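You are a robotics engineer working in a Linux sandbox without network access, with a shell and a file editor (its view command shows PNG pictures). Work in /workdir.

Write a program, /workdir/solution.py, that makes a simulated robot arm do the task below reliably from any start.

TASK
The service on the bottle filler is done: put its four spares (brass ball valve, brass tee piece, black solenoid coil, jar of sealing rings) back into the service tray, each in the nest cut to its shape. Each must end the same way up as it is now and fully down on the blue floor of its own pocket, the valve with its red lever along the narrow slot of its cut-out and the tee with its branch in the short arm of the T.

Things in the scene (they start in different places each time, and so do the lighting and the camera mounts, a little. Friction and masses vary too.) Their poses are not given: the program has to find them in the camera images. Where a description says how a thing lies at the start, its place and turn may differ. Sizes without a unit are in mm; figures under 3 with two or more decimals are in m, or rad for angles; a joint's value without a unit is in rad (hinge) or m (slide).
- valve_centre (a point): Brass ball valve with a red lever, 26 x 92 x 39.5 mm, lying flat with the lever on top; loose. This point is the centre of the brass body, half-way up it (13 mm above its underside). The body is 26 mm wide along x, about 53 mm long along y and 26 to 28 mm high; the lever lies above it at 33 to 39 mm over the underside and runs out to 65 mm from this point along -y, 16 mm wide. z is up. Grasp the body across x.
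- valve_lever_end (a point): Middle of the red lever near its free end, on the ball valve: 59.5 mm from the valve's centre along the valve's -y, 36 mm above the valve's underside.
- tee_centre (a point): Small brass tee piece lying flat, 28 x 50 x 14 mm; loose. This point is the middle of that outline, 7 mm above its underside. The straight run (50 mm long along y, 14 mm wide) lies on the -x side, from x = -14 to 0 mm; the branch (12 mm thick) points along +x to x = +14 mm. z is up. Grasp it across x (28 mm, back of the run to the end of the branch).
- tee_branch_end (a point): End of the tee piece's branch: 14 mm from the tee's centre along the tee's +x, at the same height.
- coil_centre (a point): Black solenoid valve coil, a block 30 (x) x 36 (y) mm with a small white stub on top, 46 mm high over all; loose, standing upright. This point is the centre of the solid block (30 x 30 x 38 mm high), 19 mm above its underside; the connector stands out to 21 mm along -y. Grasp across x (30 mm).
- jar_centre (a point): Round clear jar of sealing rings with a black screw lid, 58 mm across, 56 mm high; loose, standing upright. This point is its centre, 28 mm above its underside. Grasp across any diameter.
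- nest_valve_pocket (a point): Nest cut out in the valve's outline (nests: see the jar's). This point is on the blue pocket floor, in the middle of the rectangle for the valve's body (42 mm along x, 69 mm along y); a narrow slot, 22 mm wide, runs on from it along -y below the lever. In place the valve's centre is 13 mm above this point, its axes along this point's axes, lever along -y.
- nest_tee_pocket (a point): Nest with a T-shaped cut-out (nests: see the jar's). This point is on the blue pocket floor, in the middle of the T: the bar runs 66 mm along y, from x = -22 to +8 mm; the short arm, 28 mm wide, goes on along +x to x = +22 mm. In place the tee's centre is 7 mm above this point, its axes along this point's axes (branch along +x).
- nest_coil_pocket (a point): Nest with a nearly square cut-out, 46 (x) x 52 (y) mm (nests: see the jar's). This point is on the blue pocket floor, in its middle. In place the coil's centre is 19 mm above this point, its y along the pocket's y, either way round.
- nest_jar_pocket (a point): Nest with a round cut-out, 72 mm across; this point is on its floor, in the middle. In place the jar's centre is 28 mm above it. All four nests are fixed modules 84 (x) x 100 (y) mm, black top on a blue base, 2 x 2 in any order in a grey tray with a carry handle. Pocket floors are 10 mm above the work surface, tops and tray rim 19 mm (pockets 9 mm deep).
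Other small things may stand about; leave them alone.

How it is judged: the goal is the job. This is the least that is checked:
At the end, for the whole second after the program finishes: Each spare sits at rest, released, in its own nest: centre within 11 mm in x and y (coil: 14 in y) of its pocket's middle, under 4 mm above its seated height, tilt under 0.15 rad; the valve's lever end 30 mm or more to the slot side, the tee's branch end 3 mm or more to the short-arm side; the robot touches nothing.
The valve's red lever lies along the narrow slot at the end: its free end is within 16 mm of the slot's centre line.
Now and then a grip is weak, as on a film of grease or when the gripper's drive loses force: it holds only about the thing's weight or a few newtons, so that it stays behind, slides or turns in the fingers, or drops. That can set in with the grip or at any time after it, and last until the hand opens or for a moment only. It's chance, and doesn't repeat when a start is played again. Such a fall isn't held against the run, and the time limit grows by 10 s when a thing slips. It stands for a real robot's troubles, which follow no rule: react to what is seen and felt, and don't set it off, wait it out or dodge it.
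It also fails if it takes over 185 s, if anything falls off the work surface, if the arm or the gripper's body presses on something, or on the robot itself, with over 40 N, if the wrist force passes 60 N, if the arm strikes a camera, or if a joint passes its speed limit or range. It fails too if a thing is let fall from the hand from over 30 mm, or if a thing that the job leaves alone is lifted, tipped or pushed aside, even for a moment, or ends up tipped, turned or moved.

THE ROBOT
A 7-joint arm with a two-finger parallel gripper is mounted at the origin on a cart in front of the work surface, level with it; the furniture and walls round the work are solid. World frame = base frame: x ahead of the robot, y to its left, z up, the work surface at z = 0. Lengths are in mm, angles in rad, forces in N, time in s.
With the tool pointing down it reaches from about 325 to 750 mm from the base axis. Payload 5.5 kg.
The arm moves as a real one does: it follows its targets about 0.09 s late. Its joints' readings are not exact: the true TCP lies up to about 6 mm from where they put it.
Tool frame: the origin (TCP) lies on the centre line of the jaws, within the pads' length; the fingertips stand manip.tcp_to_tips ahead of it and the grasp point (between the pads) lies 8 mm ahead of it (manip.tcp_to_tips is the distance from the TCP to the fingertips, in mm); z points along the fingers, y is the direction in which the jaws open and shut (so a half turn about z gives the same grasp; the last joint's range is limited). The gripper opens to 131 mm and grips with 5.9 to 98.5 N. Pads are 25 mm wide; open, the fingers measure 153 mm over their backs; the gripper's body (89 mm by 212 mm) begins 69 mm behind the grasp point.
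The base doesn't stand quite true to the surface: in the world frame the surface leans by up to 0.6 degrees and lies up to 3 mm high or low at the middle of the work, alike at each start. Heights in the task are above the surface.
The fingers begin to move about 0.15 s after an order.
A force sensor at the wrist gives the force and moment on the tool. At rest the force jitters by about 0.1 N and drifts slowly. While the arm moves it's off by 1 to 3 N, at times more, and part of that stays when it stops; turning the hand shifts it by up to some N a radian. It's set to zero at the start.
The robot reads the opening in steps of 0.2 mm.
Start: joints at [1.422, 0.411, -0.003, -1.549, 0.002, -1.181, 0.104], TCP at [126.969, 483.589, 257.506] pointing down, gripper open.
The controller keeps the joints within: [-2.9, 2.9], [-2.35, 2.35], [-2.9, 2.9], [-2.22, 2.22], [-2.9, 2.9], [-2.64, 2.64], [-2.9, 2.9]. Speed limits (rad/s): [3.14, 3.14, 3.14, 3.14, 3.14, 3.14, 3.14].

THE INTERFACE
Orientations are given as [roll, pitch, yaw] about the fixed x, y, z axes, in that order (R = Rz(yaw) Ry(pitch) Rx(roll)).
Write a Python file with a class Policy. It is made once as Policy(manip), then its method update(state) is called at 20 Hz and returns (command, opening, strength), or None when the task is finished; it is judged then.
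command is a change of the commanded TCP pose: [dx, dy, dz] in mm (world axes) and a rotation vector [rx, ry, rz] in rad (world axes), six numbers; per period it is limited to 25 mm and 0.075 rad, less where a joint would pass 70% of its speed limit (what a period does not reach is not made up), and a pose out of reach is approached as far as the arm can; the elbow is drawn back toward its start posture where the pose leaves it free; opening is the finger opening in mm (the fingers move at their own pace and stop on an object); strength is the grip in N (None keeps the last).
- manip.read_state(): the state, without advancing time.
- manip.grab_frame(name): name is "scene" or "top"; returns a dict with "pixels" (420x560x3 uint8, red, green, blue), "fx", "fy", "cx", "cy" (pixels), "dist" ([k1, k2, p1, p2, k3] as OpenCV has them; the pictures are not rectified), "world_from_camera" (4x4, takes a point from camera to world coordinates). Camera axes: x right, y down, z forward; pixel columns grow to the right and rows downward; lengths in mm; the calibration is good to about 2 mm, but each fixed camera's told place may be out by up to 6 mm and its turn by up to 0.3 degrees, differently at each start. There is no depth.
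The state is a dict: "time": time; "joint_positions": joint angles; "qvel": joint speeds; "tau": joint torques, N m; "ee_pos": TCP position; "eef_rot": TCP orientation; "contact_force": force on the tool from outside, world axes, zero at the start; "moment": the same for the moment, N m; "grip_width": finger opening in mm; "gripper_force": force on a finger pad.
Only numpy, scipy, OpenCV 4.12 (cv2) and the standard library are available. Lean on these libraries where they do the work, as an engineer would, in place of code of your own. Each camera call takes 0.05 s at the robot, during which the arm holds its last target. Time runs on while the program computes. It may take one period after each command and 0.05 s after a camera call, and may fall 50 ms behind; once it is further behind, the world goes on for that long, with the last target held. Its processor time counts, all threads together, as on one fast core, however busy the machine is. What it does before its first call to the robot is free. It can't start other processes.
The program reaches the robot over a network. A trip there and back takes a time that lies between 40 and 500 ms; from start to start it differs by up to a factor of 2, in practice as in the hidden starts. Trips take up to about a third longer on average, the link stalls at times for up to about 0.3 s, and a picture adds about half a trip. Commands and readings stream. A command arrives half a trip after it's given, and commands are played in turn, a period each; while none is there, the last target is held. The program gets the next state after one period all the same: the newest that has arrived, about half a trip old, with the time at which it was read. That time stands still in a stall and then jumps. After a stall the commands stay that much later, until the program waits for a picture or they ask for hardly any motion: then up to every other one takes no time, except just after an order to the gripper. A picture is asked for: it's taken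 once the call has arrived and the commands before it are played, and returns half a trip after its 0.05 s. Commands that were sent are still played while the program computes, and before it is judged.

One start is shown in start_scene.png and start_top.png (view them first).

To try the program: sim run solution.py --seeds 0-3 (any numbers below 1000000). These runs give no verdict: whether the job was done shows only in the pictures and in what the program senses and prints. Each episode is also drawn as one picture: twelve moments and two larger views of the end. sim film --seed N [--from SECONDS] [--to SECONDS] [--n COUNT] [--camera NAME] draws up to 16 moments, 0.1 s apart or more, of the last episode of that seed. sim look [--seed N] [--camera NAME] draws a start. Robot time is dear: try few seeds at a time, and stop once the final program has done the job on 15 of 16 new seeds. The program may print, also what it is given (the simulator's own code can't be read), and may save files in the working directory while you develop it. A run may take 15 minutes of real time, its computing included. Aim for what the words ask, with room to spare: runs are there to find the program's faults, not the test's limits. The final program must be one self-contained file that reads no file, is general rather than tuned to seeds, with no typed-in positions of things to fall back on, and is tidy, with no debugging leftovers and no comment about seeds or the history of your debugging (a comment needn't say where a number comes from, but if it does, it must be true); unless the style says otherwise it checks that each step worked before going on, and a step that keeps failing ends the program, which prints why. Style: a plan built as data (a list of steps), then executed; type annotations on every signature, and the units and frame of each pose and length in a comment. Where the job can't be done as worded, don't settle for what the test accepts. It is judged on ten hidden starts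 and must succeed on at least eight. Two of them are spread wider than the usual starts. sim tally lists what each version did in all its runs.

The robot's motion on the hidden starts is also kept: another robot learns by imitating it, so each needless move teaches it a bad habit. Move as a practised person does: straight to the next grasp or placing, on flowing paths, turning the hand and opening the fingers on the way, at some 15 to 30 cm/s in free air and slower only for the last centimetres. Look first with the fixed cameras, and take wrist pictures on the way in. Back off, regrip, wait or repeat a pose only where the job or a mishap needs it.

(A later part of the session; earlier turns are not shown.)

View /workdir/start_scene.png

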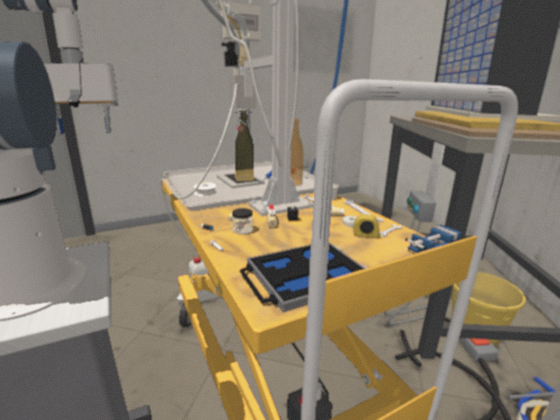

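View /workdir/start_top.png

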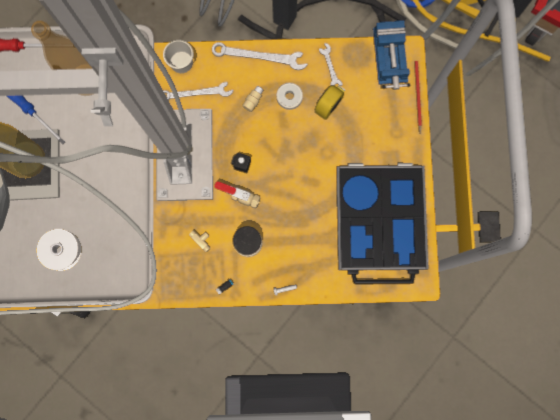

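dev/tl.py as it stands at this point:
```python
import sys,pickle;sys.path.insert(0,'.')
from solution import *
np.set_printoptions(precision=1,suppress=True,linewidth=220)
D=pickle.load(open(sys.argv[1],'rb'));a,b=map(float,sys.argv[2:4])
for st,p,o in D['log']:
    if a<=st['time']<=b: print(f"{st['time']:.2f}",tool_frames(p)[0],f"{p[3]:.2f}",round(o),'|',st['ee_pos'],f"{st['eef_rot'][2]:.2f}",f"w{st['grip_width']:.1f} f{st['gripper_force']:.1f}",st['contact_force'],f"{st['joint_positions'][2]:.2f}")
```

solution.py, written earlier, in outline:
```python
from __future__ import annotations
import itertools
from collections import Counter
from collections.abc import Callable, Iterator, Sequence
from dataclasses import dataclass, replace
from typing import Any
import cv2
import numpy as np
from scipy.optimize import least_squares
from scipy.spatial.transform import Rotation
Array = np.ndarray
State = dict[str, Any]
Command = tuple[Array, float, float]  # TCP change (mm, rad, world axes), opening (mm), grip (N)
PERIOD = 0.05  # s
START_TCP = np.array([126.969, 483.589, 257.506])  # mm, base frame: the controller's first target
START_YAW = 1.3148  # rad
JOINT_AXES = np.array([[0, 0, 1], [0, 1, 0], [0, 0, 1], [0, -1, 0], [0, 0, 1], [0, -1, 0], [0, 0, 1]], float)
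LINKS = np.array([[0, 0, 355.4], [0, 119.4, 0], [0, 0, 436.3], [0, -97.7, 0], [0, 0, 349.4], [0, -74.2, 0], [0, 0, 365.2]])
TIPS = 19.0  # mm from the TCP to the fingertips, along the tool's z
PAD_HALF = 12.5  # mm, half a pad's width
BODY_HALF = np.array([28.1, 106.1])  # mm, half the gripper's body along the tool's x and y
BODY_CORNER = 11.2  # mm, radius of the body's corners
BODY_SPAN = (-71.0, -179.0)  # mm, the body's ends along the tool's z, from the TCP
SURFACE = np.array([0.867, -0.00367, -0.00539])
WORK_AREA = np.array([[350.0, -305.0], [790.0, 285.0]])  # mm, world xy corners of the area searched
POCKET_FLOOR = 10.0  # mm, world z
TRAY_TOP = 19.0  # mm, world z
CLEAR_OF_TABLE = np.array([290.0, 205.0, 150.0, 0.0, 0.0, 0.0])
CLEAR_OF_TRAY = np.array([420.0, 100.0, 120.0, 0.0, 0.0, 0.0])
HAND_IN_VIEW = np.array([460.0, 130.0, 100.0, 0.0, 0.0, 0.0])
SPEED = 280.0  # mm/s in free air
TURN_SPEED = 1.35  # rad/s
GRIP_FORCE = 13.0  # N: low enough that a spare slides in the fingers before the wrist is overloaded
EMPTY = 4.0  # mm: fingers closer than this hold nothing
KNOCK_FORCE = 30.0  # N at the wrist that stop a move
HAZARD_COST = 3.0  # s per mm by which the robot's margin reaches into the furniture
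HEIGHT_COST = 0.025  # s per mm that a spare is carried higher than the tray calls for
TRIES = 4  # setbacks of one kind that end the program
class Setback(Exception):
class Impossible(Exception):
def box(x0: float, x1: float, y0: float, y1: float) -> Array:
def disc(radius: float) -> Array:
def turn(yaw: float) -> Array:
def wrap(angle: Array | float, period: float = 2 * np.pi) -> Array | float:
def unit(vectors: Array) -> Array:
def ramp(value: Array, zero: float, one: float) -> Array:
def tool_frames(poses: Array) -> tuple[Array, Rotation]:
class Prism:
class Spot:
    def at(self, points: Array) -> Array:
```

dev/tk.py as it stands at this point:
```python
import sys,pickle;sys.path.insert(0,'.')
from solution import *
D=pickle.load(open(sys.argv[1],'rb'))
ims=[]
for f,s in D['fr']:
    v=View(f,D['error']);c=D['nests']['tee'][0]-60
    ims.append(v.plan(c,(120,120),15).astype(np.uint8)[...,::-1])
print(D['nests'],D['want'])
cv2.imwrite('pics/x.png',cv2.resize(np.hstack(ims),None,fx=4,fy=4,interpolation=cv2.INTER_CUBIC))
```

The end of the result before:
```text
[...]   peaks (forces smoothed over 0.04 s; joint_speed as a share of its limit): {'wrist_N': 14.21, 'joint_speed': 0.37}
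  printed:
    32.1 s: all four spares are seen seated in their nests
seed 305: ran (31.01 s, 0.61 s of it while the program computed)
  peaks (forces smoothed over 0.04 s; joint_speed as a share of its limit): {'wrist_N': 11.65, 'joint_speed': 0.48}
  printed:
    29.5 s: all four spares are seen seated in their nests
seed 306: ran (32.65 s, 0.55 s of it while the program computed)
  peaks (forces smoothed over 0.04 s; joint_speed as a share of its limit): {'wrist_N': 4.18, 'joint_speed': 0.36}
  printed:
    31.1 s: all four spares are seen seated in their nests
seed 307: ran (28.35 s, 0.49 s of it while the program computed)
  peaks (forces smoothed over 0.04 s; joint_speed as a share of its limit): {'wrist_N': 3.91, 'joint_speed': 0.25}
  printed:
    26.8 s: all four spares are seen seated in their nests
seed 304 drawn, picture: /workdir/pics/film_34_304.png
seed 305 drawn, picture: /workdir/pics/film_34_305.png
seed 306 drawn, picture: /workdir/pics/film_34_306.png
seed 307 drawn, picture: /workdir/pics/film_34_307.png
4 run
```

```bash
cd /workdir && cat > dev/ends.py <<'E'
import sys,glob,cv2,numpy as np,os
rows=[]
for s in sys.argv[1:]:
    fn=max(glob.glob(f'pics/film_*_{s}.png'),key=os.path.getmtime);im=cv2.imread(fn)[675:]
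    a=cv2.resize(im[150:350,290:490],None,fx=2,fy=2,interpolation=cv2.INTER_CUBIC);b=cv2.resize(im[205:338,830:1030],(400,266),interpolation=cv2.INTER_CUBIC)
    c=np.vstack([a,b]);cv2.putText(c,s,(5,25),0,.8,(255,255,255),2);rows.append(c)
cv2.imwrite('pics/x.png',np.hstack(rows))
E
python3 dev/ends.py 304 305 306 307
```

View /workdir/pics/x.png

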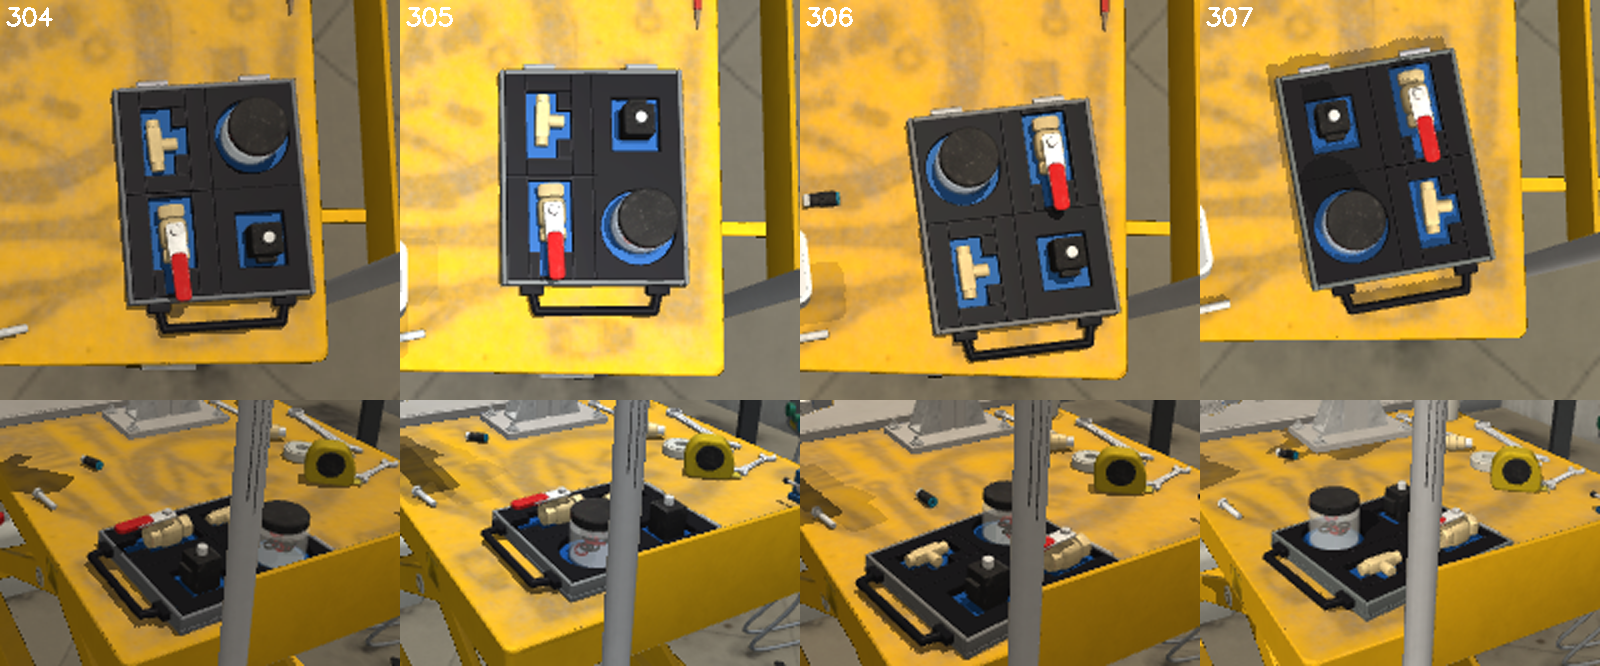

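```bash
cd /workdir && sim run solution.py --seeds 308-311 | grep -v drawn; python3 dev/ends.py 308 309 310 311
```

View /workdir/pics/x.png

```text
seed 308: ran (39.5 s, 0.82 s of it while the program computed)
  peaks (forces smoothed over 0.04 s; joint_speed as a share of its limit): {'wrist_N': 19.28, 'joint_speed': 0.41}
  printed:
    21.8 s: the valve slipped from the fingers
    37.9 s: all four spares are seen seated in their nests
seed 309: ran (31.77 s, 0.68 s of it while the program computed)
  peaks (forces smoothed over 0.04 s; joint_speed as a share of its limit): {'wrist_N': 3.28, 'joint_speed': 0.46}
  printed:
    30.2 s: all four spares are seen seated in their nests
seed 310: ran (34.6 s, 0.62 s of it while the program computed)
  peaks (forces smoothed over 0.04 s; joint_speed as a share of its limit): {'wrist_N': 8.19, 'joint_speed': 0.47}
  printed:
    33.0 s: all four spares are seen seated in their nests
seed 311: ran (29.97 s, 0.6 s of it while the program computed)
  peaks (forces smoothed over 0.04 s; joint_speed as a share of its limit): {'wrist_N': 9.67, 'joint_speed': 0.4}
  printed:
    28.4 s: all four spares are seen seated in their nests
4 run
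```

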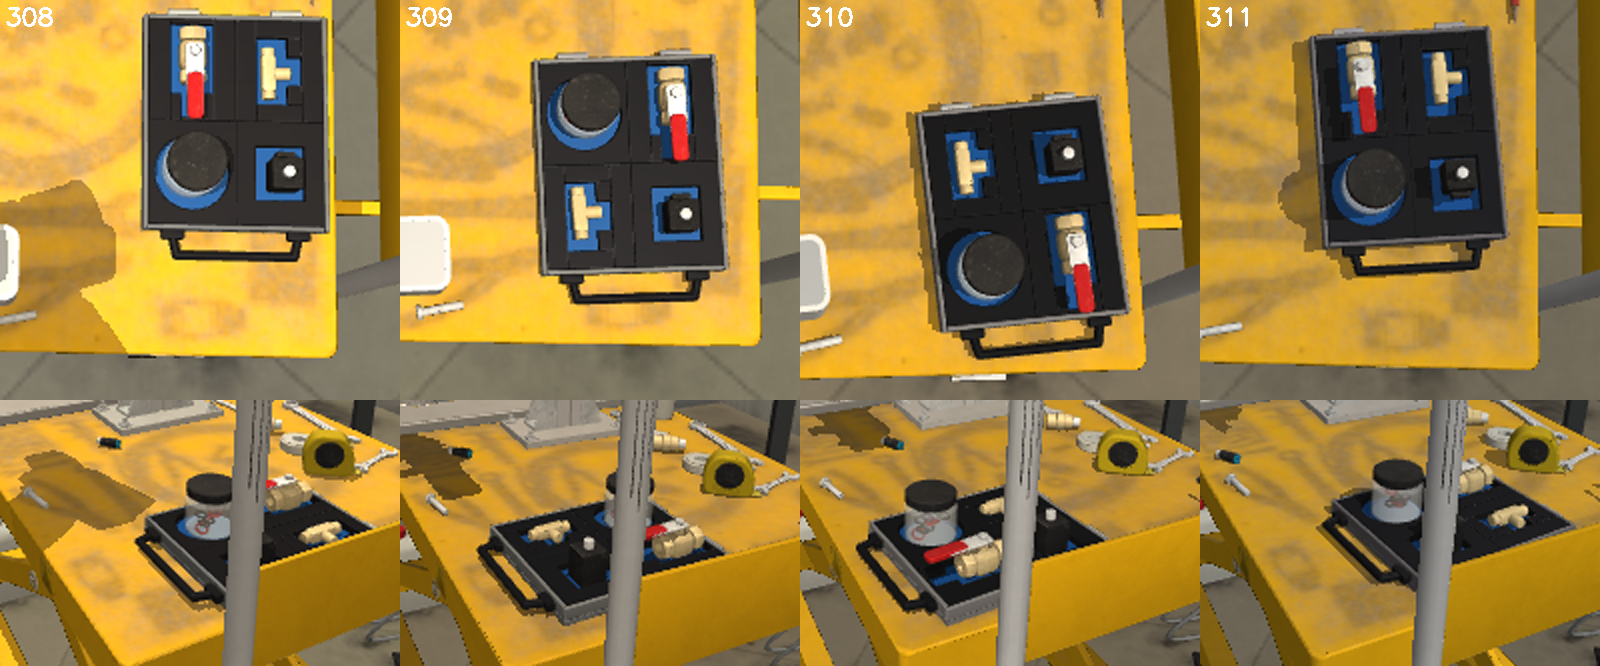

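```bash
cd /workdir && sim film --seed 308 --from 20.2 --to 22.6 --n 12 --camera scene; cat dev/fault.py; python3 - <<'E'
import sys,pickle,glob;sys.path.insert(0,'.')
from solution import *
np.set_printoptions(precision=1,suppress=True,linewidth=200)
for fn in sorted(glob.glob('data/r_*')):
    D=pickle.load(open(fn,'rb'));L=D['log']
    ev=[i for i in range(1,len(L)) if (L[i][2]==0)!=(L[i-1][2]==0)]
    for i,j in zip(ev[::2],ev[1::2]):
        W=np.array([l[0]['grip_width'] for l in L[i:j]]);G=np.array([l[0]['gripper_force'] for l in L[i:j]]);Fz=np.array([l[0]['contact_force'][2] for l in L[i:j]])
        k=np.argmax(G>5)
        if 24<W[k]<26.9: print(fn[7:],f"t{L[i][0]['time']:.1f} z{L[i][1][2]:.1f} p{L[i][1][4]:.2f} w{W[k]:.1f} min{W[k:].min():.1f} max{W[k+3:].max():.1f} G{np.median(G[k:]):.1f} minG{G[k+3:].min():.1f} Fz{np.median(Fz[k+15:]) if len(Fz)>k+15 else 0:.1f}")
E
```

```text
picture: /workdir/pics/part_1_308.png
_Logged=Policy
class Policy(_Logged):
    """Drops spares on purpose, once each, to exercise the recovery."""
    def __init__(s,m):
        super().__init__(m); s.done=set(); s.k=0; s.open=0
    def move(s,step):
        n=len(trajectory(s.pose,step)[0]); at=None
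        if step.holding in FAULTS and step.holding not in s.done:
            s.done.add(step.holding); at=int(FAULTS[step.holding]*n)
        for i,c in enumerate(super().move(step)):
            if at is not None and at<=i<at+3:
                if i==at: print(f"{s.state['time']:.1f} INJECT drop of {step.holding} at {s.pose.round(1)}")
                c=(c[0],step.opening+12,c[2])
            yield c
922403915.pkl t16.4 z9.0 p0.00 w25.8 min25.8 max25.8 G15.0 minG15.0 Fz-1.6
922423600.pkl t21.0 z9.0 p0.16 w25.8 min25.8 max25.8 G14.8 minG14.8 Fz-2.1
922424023.pkl t16.3 z9.0 p0.00 w25.6 min25.6 max25.6 G15.0 minG15.0 Fz-1.3
922424045.pkl t5.8 z9.0 p-0.16 w25.8 min25.8 max25.8 G15.0 minG15.0 Fz-1.9
922426312.pkl t4.3 z9.0 p0.00 w25.8 min25.8 max25.8 G15.0 minG15.0 Fz-2.6
922447580.pkl t17.9 z9.0 p0.00 w25.6 min25.6 max25.6 G14.9 minG14.9 Fz-1.7
922447621.pkl t23.6 z9.0 p0.00 w25.6 min25.6 max25.6 G14.9 minG14.9 Fz-2.4
922447761.pkl t21.3 z9.0 p0.00 w25.8 min25.8 max25.8 G15.0 minG15.0 Fz-2.3
922447825.pkl t6.7 z9.0 p-0.16 w25.8 min25.8 max25.8 G15.0 minG15.0 Fz-2.3
922463710.pkl t5.6 z9.0 p0.00 w25.6 min25.6 max25.6 G14.9 minG14.9 Fz-2.7
922463771.pkl t17.6 z9.0 p0.00 w25.6 min25.6 max25.6 G14.9 minG14.9 Fz-2.1
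922464364.pkl t11.2 z9.0 p0.00 w25.6 min25.6 max25.6 G14.9 minG14.9 Fz-1.9
922464411.pkl t24.9 z9.0 p0.00 w25.6 min25.6 max25.6 G14.9 minG14.9 Fz-1.9
922467420.pkl t24.9 z9.0 p-0.16 w25.6 min25.6 max25.6 G14.9 minG14.9 Fz-2.3
922628041.pkl t5.4 z9.0 p0.00 w25.8 min1.5 max37.1 G15.0 minG0.0 Fz-0.6
922628041.pkl t22.4 z9.0 p0.00 w25.6 min25.6 max25.6 G14.9 minG14.9 Fz-2.0
922630696.pkl t14.7 z9.0 p0.00 w25.6 min4.6 max25.6 G15.0 minG0.0 Fz-0.0
922630696.pkl t21.7 z9.0 p0.00 w25.6 min3.7 max25.4 G15.0 minG0.0 Fz-0.0
922630696.pkl t28.5 z9.0 p0.00 w25.6 min25.6 max25.6 G14.9 minG14.9 Fz-1.9
922679121.pkl t22.2 z7.5 p-0.08 w25.6 min25.6 max25.6 G12.9 minG12.9 Fz-2.6
```

View /workdir/pics/part_1_308.png

```bash
cd /workdir && python3 dev/tl.py data/r_922630696.pkl 15.0 16.6;echo; python3 dev/tl.py data/r_922630696.pkl 22.0 23.4;echo;  python3 dev/tl.py data/r_922630696.pkl 28.8 30.0
```

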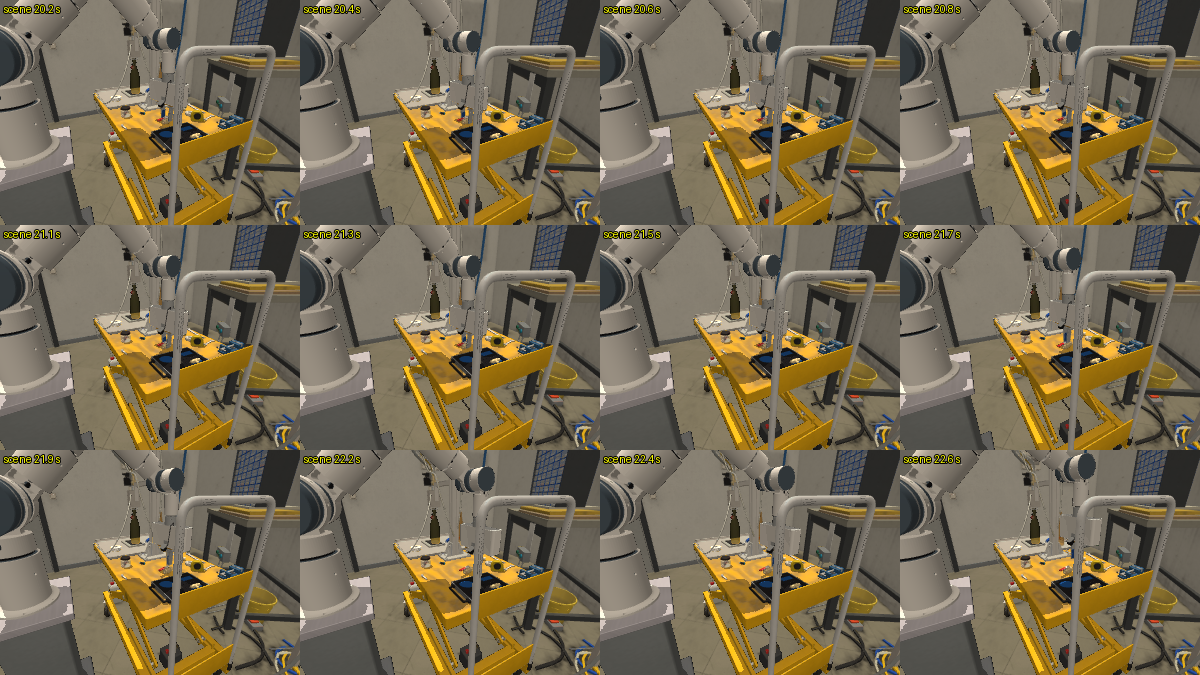

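```text
15.03 [480.4 -47.6  31. ] 1.45 0 | [480.1 -47.4  29.8] 1.45 w42.1 f0.0 [ 0.7 -0.4 -1.3] 0.11
15.09 [480.4 -47.6  31. ] 1.45 0 | [479.5 -47.7  27.3] 1.45 w42.1 f0.0 [ 0.4 -0.3 -0.6] 0.11
15.14 [480.4 -47.6  31. ] 1.45 0 | [478.7 -47.5  26.5] 1.45 w42.1 f0.0 [-0.3  0.  -1. ] 0.10
15.18 [480.4 -47.6  31. ] 1.45 0 | [478.3 -47.5  26.5] 1.45 w42.1 f0.0 [-0.5  0.2 -0.1] 0.10
15.25 [480.4 -47.6  31. ] 1.45 0 | [479.4 -47.6  27.3] 1.45 w42.1 f0.0 [-0.3  0.1  0.2] 0.10
15.28 [480.4 -47.6  31. ] 1.45 0 | [479.9 -47.6  27.6] 1.45 w42.1 f0.0 [-0.  -0.   0.1] 0.09
15.33 [480.4 -47.6  31. ] 1.45 0 | [480.4 -47.6  27.8] 1.45 w36.9 f0.0 [-0.  -0.  -0.3] 0.09
15.40 [480.4 -47.6  31.3] 1.45 0 | [480.6 -47.5  27.8] 1.45 w25.6 f15.0 [-0.2 -0.1 -0.8] 0.09
15.44 [480.4 -47.6  32.8] 1.45 0 | [480.7 -47.4  27.9] 1.45 w25.6 f15.0 [-0.5  0.  -2.6] 0.09
15.49 [480.4 -47.6  36.3] 1.45 0 | [481.  -47.3  28.5] 1.45 w25.6 f15.0 [ 0.3 -0.2 -2. ] 0.08
15.54 [480.4 -47.6  42.2] 1.45 0 | [480.4 -47.3  28.9] 1.45 w25.6 f15.0 [-0.3  0.6 -2.1] 0.08
15.59 [480.4 -47.9  49.7] 1.45 0 | [479.8 -47.4  29.2] 1.45 w25.4 f14.9 [-1.2  0.4 -0.7] 0.08
15.64 [480.5 -48.6  57.2] 1.44 0 | [480.  -47.5  29.8] 1.45 w25.4 f15.0 [-0.8  0.2  0. ] 0.08
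15.70 [480.8 -50.1  63. ] 1.43 0 | [480.3 -47.5  30.2] 1.45 w25.4 f15.0 [0.  0.4 0.1] 0.07
15.73 [481.1 -52.5  66.5] 1.42 0 | [480.3 -47.6  30.4] 1.45 w25.4 f15.0 [-0.1 -0.2 -0.1] 0.07
15.78 [481.7 -56.1  68.1] 1.39 0 | [480.5 -47.6  30.8] 1.45 w25.2 f15.0 [-0.1 -0.1 -0.3] 0.07
15.84 [482.5 -61.   68.4] 1.36 0 | [480.7 -47.6  31.2] 1.45 w25.2 f15.0 [-0.1  0.1 -0.2] 0.07
15.89 [483.4 -67.3  68.5] 1.32 0 | [480.8 -47.6  31.5] 1.45 w25.2 f15.0 [-0.3  0.  -0.1] 0.06
15.93 [484.6 -74.7  68.5] 1.27 0 | [480.9 -47.6  31.8] 1.45 w25.2 f15.0 [-0.1  0.  -0.1] 0.06
15.98 [485.8 -83.   68.5] 1.21 0 | [480.7 -47.6  32.2] 1.45 w25.2 f15.0 [ 0.9 -0.5 -0.4] 0.06
16.03 [487.3 -92.1  68.6] 1.15 0 | [479.8 -47.5  32.8] 1.45 w25.2 f15.0 [ 1.8 -0.4 -0.7] 0.06
16.10 [ 488.7 -101.7   68.6] 1.09 0 | [477.2 -47.3  36.5] 1.45 w24.3 f14.9 [-0.6  0.4 -0.7] 0.06
16.14 [ 489.6 -107.6   68.6] 1.05 0 | [477.4 -47.7  42.4] 1.45 w15.6 f0.6 [-4.  -1.7  1.7] 0.06
16.19 [ 490.1 -110.5   68.7] 1.03 0 | [478.7 -48.2  50.5] 1.44 w10.6 f14.9 [-0.6  0.2 -1.6] 0.05
16.24 [ 490.2 -111.5   68.7] 1.02 0 | [479.6 -49.   57.9] 1.44 w4.6 f0.0 [-0.6  0.6 -0. ] 0.05
16.29 [ 490.2 -111.5   69.1] 1.02 42 | [481.2 -50.6  64. ] 1.43 w1.5 f0.0 [0.4 0.2 1.3] 0.05
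16.34 [ 490.2 -111.5   70.8] 1.02 42 | [482.4 -52.5  67.4] 1.41 w0.7 f0.0 [0.2 0.6 0.6] 0.04
16.40 [ 490.2 -111.5   74.7] 1.02 42 | [483.3 -56.2  69. ] 1.37 w0.4 f0.0 [ 0.2  1.8 -0.2] 0.03
16.45 [ 490.2 -111.5   81.4] 1.02 42 | [484.7 -62.1  70.9] 1.34 w0.4 f0.0 [-1.1  0.1  0.7] 0.02
16.49 [ 490.2 -111.4   90.3] 1.02 42 | [486.2 -68.1  71.7] 1.30 w0.4 f0.0 [0.7 0.4 1.1] 0.02
16.54 [ 490.  -111.1  100.1] 1.02 42 | [487.1 -75.9  71.6] 1.25 w0.4 f0.0 [-0.3  0.4  0. ] 0.00
16.60 [ 489.4 -110.2  109.2] 1.02 42 | [488.5 -86.2  71.5] 1.18 w0.4 f0.0 [ 0.2  0.4 -0.5] -0.01

22.02 [479.5 -47.6  31. ] 1.38 0 | [481.  -47.5  30.7] 1.39 w42.1 f0.0 [ 0.1 -0.1 -0.9] 0.04
22.08 [479.5 -47.6  31. ] 1.38 0 | [480.6 -47.6  28.3] 1.38 w42.1 f0.0 [ 0.   0.6 -0.6] 0.04
22.13 [479.5 -47.6  31. ] 1.38 0 | [480.2 -47.5  27.6] 1.38 w42.1 f0.0 [ 0.1  0.1 -0.3] 0.04
22.18 [479.5 -47.6  31. ] 1.38 0 | [479.9 -47.5  27.6] 1.38 w42.1 f0.0 [-0.1  0.  -0.2] 0.03
22.23 [479.5 -47.6  31. ] 1.38 0 | [479.7 -47.4  27.8] 1.38 w42.1 f0.0 [ 0.3 -0.2  0.3] 0.03
22.27 [479.5 -47.6  31. ] 1.38 0 | [479.3 -47.5  27.8] 1.38 w41.7 f0.0 [-0.   0.1  0.2] 0.03
22.33 [479.5 -47.6  31. ] 1.38 0 | [478.8 -47.5  27.7] 1.38 w34.1 f0.0 [0.1 0.1 0.4] 0.03
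22.38 [479.5 -47.6  31. ] 1.38 0 | [478.6 -47.5  27.5] 1.38 w25.8 f2.9 [ 4.2  0.5 -0.8] 0.03
22.43 [479.5 -47.6  31.3] 1.38 0 | [478.1 -47.5  27.6] 1.38 w25.6 f15.0 [-0.9 -0.3 -1.8] 0.03
22.47 [479.5 -47.6  32.8] 1.38 0 | [478.3 -47.4  27.8] 1.38 w25.6 f15.0 [-0.2 -0.1 -2.3] 0.02
22.52 [479.5 -47.6  36.3] 1.38 0 | [477.9 -47.3  28.3] 1.38 w25.6 f15.0 [ 0.  -0.  -2.3] 0.02
22.57 [479.5 -47.6  42.2] 1.38 0 | [477.8 -47.4  28.7] 1.38 w25.4 f15.0 [-0.3  0.4  0.1] 0.02
22.63 [479.5 -47.9  49.7] 1.38 0 | [478.2 -47.5  29.2] 1.38 w25.4 f15.0 [-0.3  0.  -0.4] 0.02
22.68 [479.6 -48.7  57.2] 1.38 0 | [478.3 -47.6  29.4] 1.38 w25.4 f15.0 [-0.3  0.  -0.1] 0.02
22.73 [479.9 -50.2  63. ] 1.37 0 | [478.5 -47.6  29.7] 1.38 w25.4 f15.0 [-0.6  0.4 -0.1] 0.02
22.78 [480.3 -52.8  66.5] 1.35 0 | [478.7 -47.6  29.9] 1.38 w25.4 f15.0 [-0.3  0.  -0.4] 0.01
22.82 [480.9 -56.6  68.1] 1.33 0 | [478.9 -47.6  30.1] 1.38 w25.4 f15.0 [-0.4  0.1 -0.2] 0.01
22.86 [481.7 -61.7  68.4] 1.29 0 | [479.  -47.6  30.3] 1.38 w25.4 f15.0 [-0.6  0.  -0.2] 0.01
22.93 [482.7 -68.3  68.5] 1.25 0 | [479.  -47.6  30.7] 1.38 w25.4 f15.0 [-0.2 -0.1  0.2] 0.01
22.98 [484.  -76.1  68.5] 1.20 0 | [478.8 -47.5  31. ] 1.38 w25.2 f15.0 [ 0.8 -0.2 -0.7] 0.01
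23.03 [485.4 -84.9  68.5] 1.15 0 | [477.8 -47.4  33.1] 1.38 w25.0 f15.0 [ 0.3  1.  -1.8] 0.01
23.08 [486.9 -94.5  68.6] 1.09 0 | [477.3 -47.5  37.8] 1.38 w23.9 f15.0 [0.2 0.9 1.4] 0.01
23.12 [ 487.9 -100.5   68.6] 1.05 0 | [477.7 -47.8  42.7] 1.38 w14.8 f0.0 [-1.4  0.1 -0.1] 0.01
23.18 [ 488.4 -103.5   68.6] 1.03 0 | [478.7 -48.3  53.2] 1.38 w8.7 f0.0 [-0.6  0.9 -0.6] 0.00
23.23 [ 488.5 -104.6   68.6] 1.02 0 | [479.7 -49.1  59.5] 1.37 w3.7 f0.0 [-0.8  0.9  0.5] 0.00
23.27 [ 488.5 -104.6   69. ] 1.02 42 | [481.  -50.3  64.6] 1.36 w1.5 f0.0 [-0.3  0.3  0.8] -0.00
23.32 [ 488.5 -104.6   70.7] 1.02 42 | [482.2 -52.   68.2] 1.35 w0.4 f0.0 [-0.1  0.6  1. ] -0.01
23.38 [ 488.5 -104.6   74.7] 1.02 42 | [483.1 -56.6  70.1] 1.31 w0.4 f0.0 [-0.1  0.6 -1.2] -0.01

28.84 [479.1 -47.4  31. ] 1.32 0 | [480.4 -47.   30. ] 1.32 w42.1 f0.0 [ 0.5 -0.1 -0.3] 0.03
28.89 [479.1 -47.4  31. ] 1.32 0 | [480.1 -47.3  28.3] 1.32 w42.1 f0.0 [ 0.1 -0.5 -0.9] 0.02
28.94 [479.1 -47.4  31. ] 1.32 0 | [479.9 -47.3  27.5] 1.32 w42.1 f0.0 [ 0.1 -0.  -0.6] 0.02
29.00 [479.1 -47.4  31. ] 1.32 0 | [479.6 -47.3  27.6] 1.32 w42.1 f0.0 [ 0.  -0.1 -0. ] 0.02
29.04 [479.1 -47.4  31. ] 1.32 0 | [479.5 -47.3  27.8] 1.32 w42.1 f0.0 [ 0.4  0.1 -0.2] 0.02
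29.10 [479.1 -47.4  31. ] 1.32 0 | [479.  -47.2  27.8] 1.32 w41.0 f0.0 [ 0.2  0.  -0.4] 0.02
29.14 [479.1 -47.4  31. ] 1.32 0 | [478.8 -47.3  27.8] 1.32 w35.6 f0.0 [ 0.2 -0.2  0.1] 0.02
29.19 [479.1 -47.4  31. ] 1.32 0 | [478.6 -47.3  27.6] 1.32 w25.8 f3.0 [ 4.1  0.1 -1.4] 0.01
29.23 [479.1 -47.4  31.3] 1.32 0 | [478.2 -47.2  27.6] 1.32 w25.6 f15.0 [ 0.8 -0.1 -1.2] 0.01
29.29 [479.1 -47.4  32.8] 1.32 0 | [477.6 -47.2  27.8] 1.31 w25.6 f14.9 [ 0.1  0.2 -2.2] 0.01
29.33 [479.1 -47.4  36.3] 1.32 0 | [477.  -47.2  28. ] 1.31 w25.6 f14.9 [-0.2  0.2 -2.7] 0.01
29.39 [479.1 -47.5  42.2] 1.31 0 | [477.  -47.3  28.5] 1.31 w25.6 f14.9 [-0.4 -0.3 -2.4] 0.01
29.44 [479.1 -47.8  49.7] 1.31 0 | [477.5 -47.3  28.8] 1.31 w25.6 f14.9 [ 0.1  0.2 -2.5] 0.01
29.50 [479.3 -48.6  57.2] 1.31 0 | [477.8 -47.3  29.2] 1.31 w25.6 f14.9 [-0.1  0.  -2.1] 0.01
29.55 [479.5 -50.2  63. ] 1.30 0 | [477.9 -47.3  29.4] 1.31 w25.6 f14.9 [ 0.2  0.4 -2.2] 0.00
29.59 [480.  -52.9  66.5] 1.28 0 | [478.1 -47.3  29.6] 1.31 w25.6 f14.9 [ 0.2  0.2 -2.9] 0.00
29.64 [480.6 -56.9  68.1] 1.26 0 | [478.2 -47.3  29.8] 1.31 w25.6 f14.9 [ 0.1 -0.3 -2.7] 0.00
29.70 [481.5 -62.4  68.4] 1.23 0 | [478.4 -47.4  30.1] 1.31 w25.6 f14.9 [ 0.1  0.1 -2.5] 0.00
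29.75 [482.6 -69.3  68.5] 1.18 0 | [478.4 -47.4  30.3] 1.31 w25.6 f14.9 [ 0.2 -0.1 -2.4] 0.00
29.79 [483.9 -77.5  68.5] 1.14 0 | [477.9 -47.3  30.7] 1.31 w25.6 f14.9 [ 0.6 -0.1 -3.3] -0.00
29.85 [485.4 -86.8  68.6] 1.08 0 | [476.9 -47.2  33.1] 1.31 w25.6 f14.9 [-0.2 -0.3 -3.9] -0.00
29.89 [487.1 -97.   68.6] 1.02 0 | [476.6 -47.3  37. ] 1.31 w25.6 f14.9 [-0.5 -0.4 -4. ] -0.00
29.94 [ 488.8 -107.6   68.7] 0.96 0 | [477.  -47.5  43.8] 1.31 w25.6 f14.9 [-0.3 -0.6 -3. ] -0.00
29.99 [ 490.5 -118.5   68.7] 0.89 0 | [478.2 -48.   52.1] 1.31 w25.6 f14.9 [-0.8 -0.9 -2.9] -0.01
```

```bash
cd /workdir && sim run solution.py --seeds 312-315 | grep -v drawn; python3 dev/ends.py 312 313 314 315
```

View /workdir/pics/x.png

```text
seed 312: ran (30.77 s, 0.69 s of it while the program computed)
  peaks (forces smoothed over 0.04 s; joint_speed as a share of its limit): {'wrist_N': 10.53, 'joint_speed': 0.42}
  printed:
    29.3 s: all four spares are seen seated in their nests
seed 313: ran (29.2 s, 0.65 s of it while the program computed)
  peaks (forces smoothed over 0.04 s; joint_speed as a share of its limit): {'wrist_N': 4.37, 'joint_speed': 0.44}
  printed:
    27.7 s: all four spares are seen seated in their nests
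seed 314: ran (31.41 s, 0.76 s of it while the program computed)
  peaks (forces smoothed over 0.04 s; joint_speed as a share of its limit): {'wrist_N': 17.42, 'joint_speed': 0.39}
  printed:
    29.9 s: all four spares are seen seated in their nests
seed 315: ran (30.94 s, 0.97 s of it while the program computed)
  peaks (forces smoothed over 0.04 s; joint_speed as a share of its limit): {'wrist_N': 5.99, 'joint_speed': 0.33}
  printed:
    29.4 s: all four spares are seen seated in their nests
4 run
```

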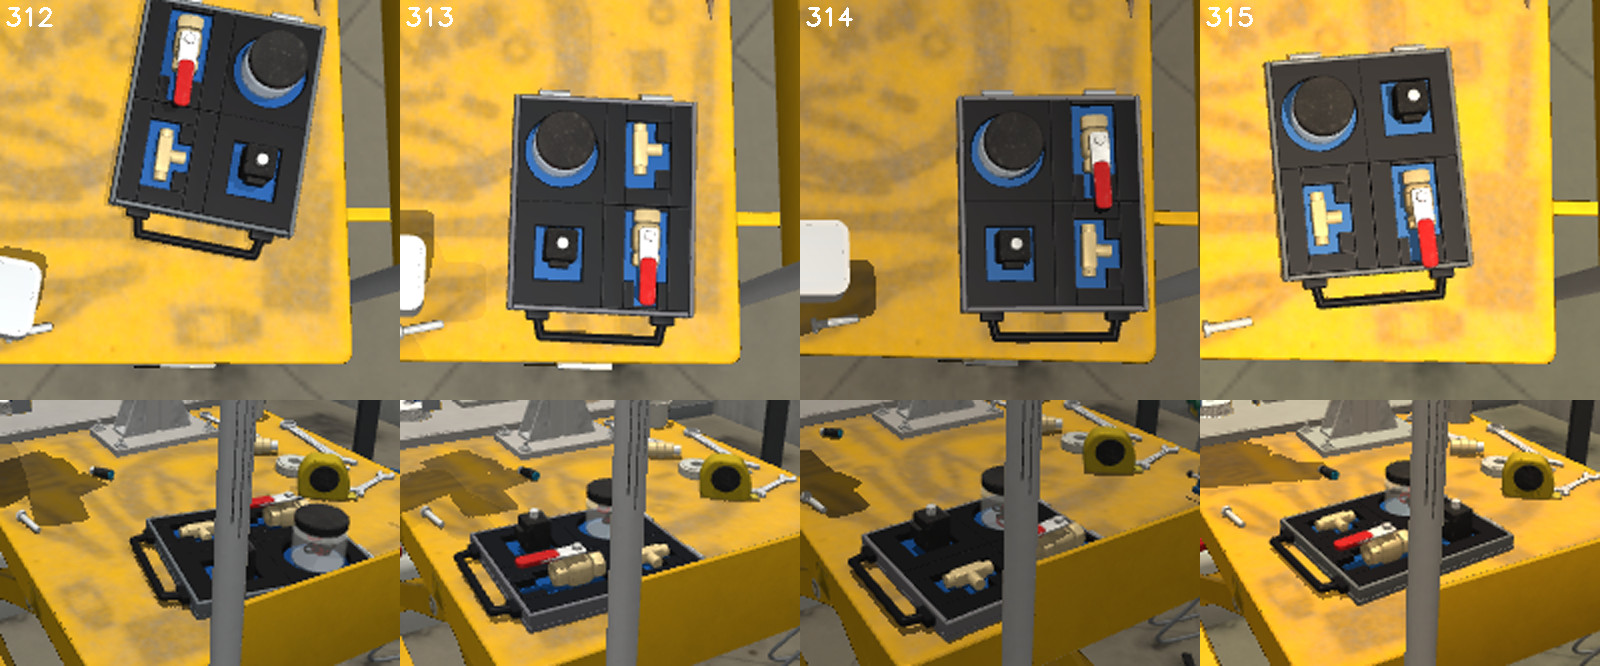

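```bash
cd /workdir && sim run solution.py --seeds 316-319 | grep -v drawn; python3 dev/ends.py 316 317 318 319; sim tally | tail -6
```

View /workdir/pics/x.png

```text
seed 316: ran (35.08 s, 0.83 s of it while the program computed)
  peaks (forces smoothed over 0.04 s; joint_speed as a share of its limit): {'wrist_N': 7.14, 'joint_speed': 0.35}
  printed:
    33.5 s: all four spares are seen seated in their nests
seed 317: ran (33.3 s, 0.77 s of it while the program computed)
  peaks (forces smoothed over 0.04 s; joint_speed as a share of its limit): {'wrist_N': 3.53, 'joint_speed': 0.49}
  printed:
    31.7 s: all four spares are seen seated in their nests
seed 318: ran (30.79 s, 0.66 s of it while the program computed)
  peaks (forces smoothed over 0.04 s; joint_speed as a share of its limit): {'wrist_N': 5.49, 'joint_speed': 0.48}
  printed:
    29.3 s: all four spares are seen seated in their nests
seed 319: ran (29.53 s, 0.62 s of it while the program computed)
  peaks (forces smoothed over 0.04 s; joint_speed as a share of its limit): {'wrist_N': 4.07, 'joint_speed': 0.51}
  printed:
    28.0 s: all four spares are seen seated in their nests
4 run
version 9, dev/logged.py: 6 runs, on seeds 100-105; peak wrist force 18 N, highest fall 4 mm, largest shift of a thing to be left alone 0 mm
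version 10, dev/faulty.py: 2 runs, on seeds 103,106; peak wrist force 35 N, highest fall 29 mm, largest shift of a thing to be left alone 0 mm
version 11, solution.py: 4 runs, on seeds 300-303; peak wrist force 7 N, highest fall 3 mm, largest shift of a thing to be left alone 0 mm
version 12, dev/logged.py: 1 runs, on seeds 302; peak wrist force 2 N, highest fall 4 mm, largest shift of a thing to be left alone 0 mm
version 13, dev/forced.py: 1 runs, on seeds 302; peak wrist force 16 N, highest fall 1 mm, largest shift of a thing to be left alone 0 mm
version 14, solution.py as it stands: 16 runs, on seeds 304-319; peak wrist force 19 N, highest fall 4 mm, largest shift of a thing to be left alone 0 mm
```

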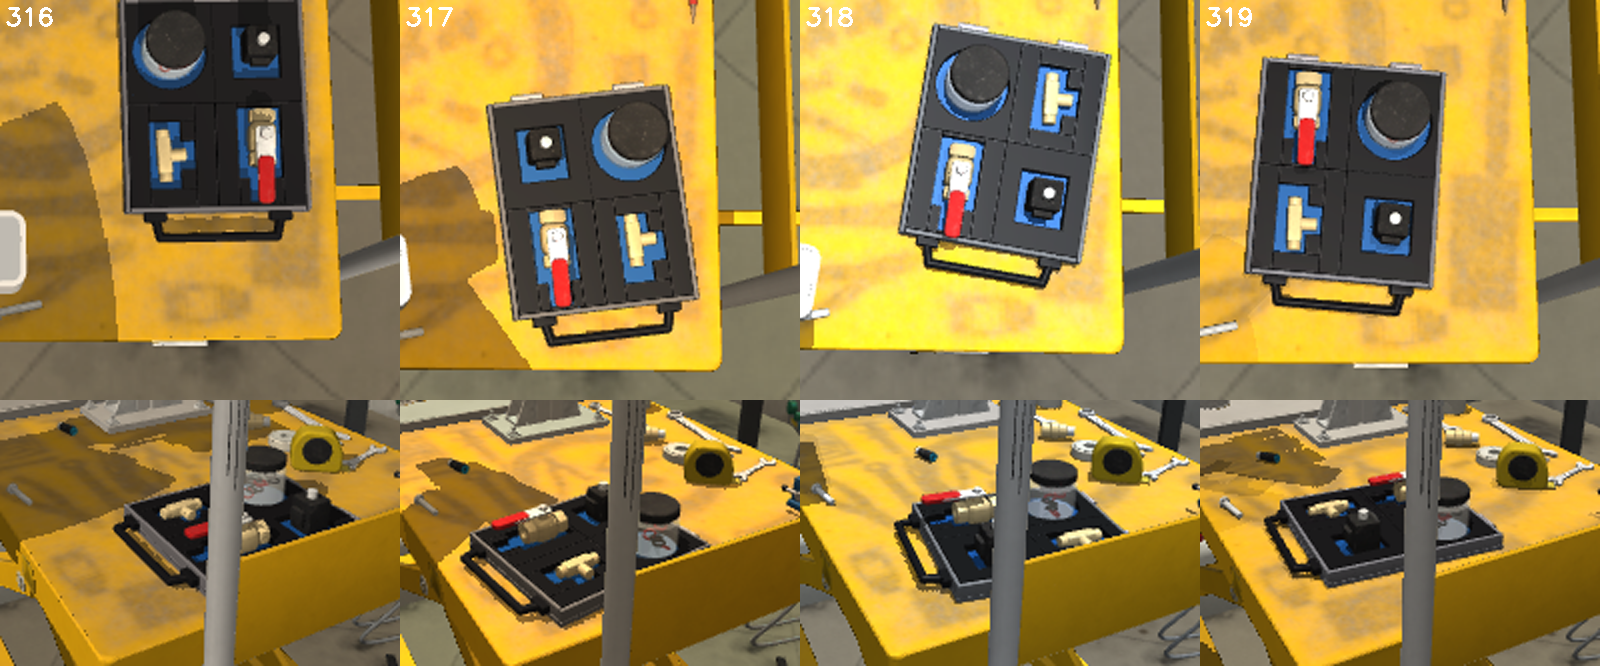

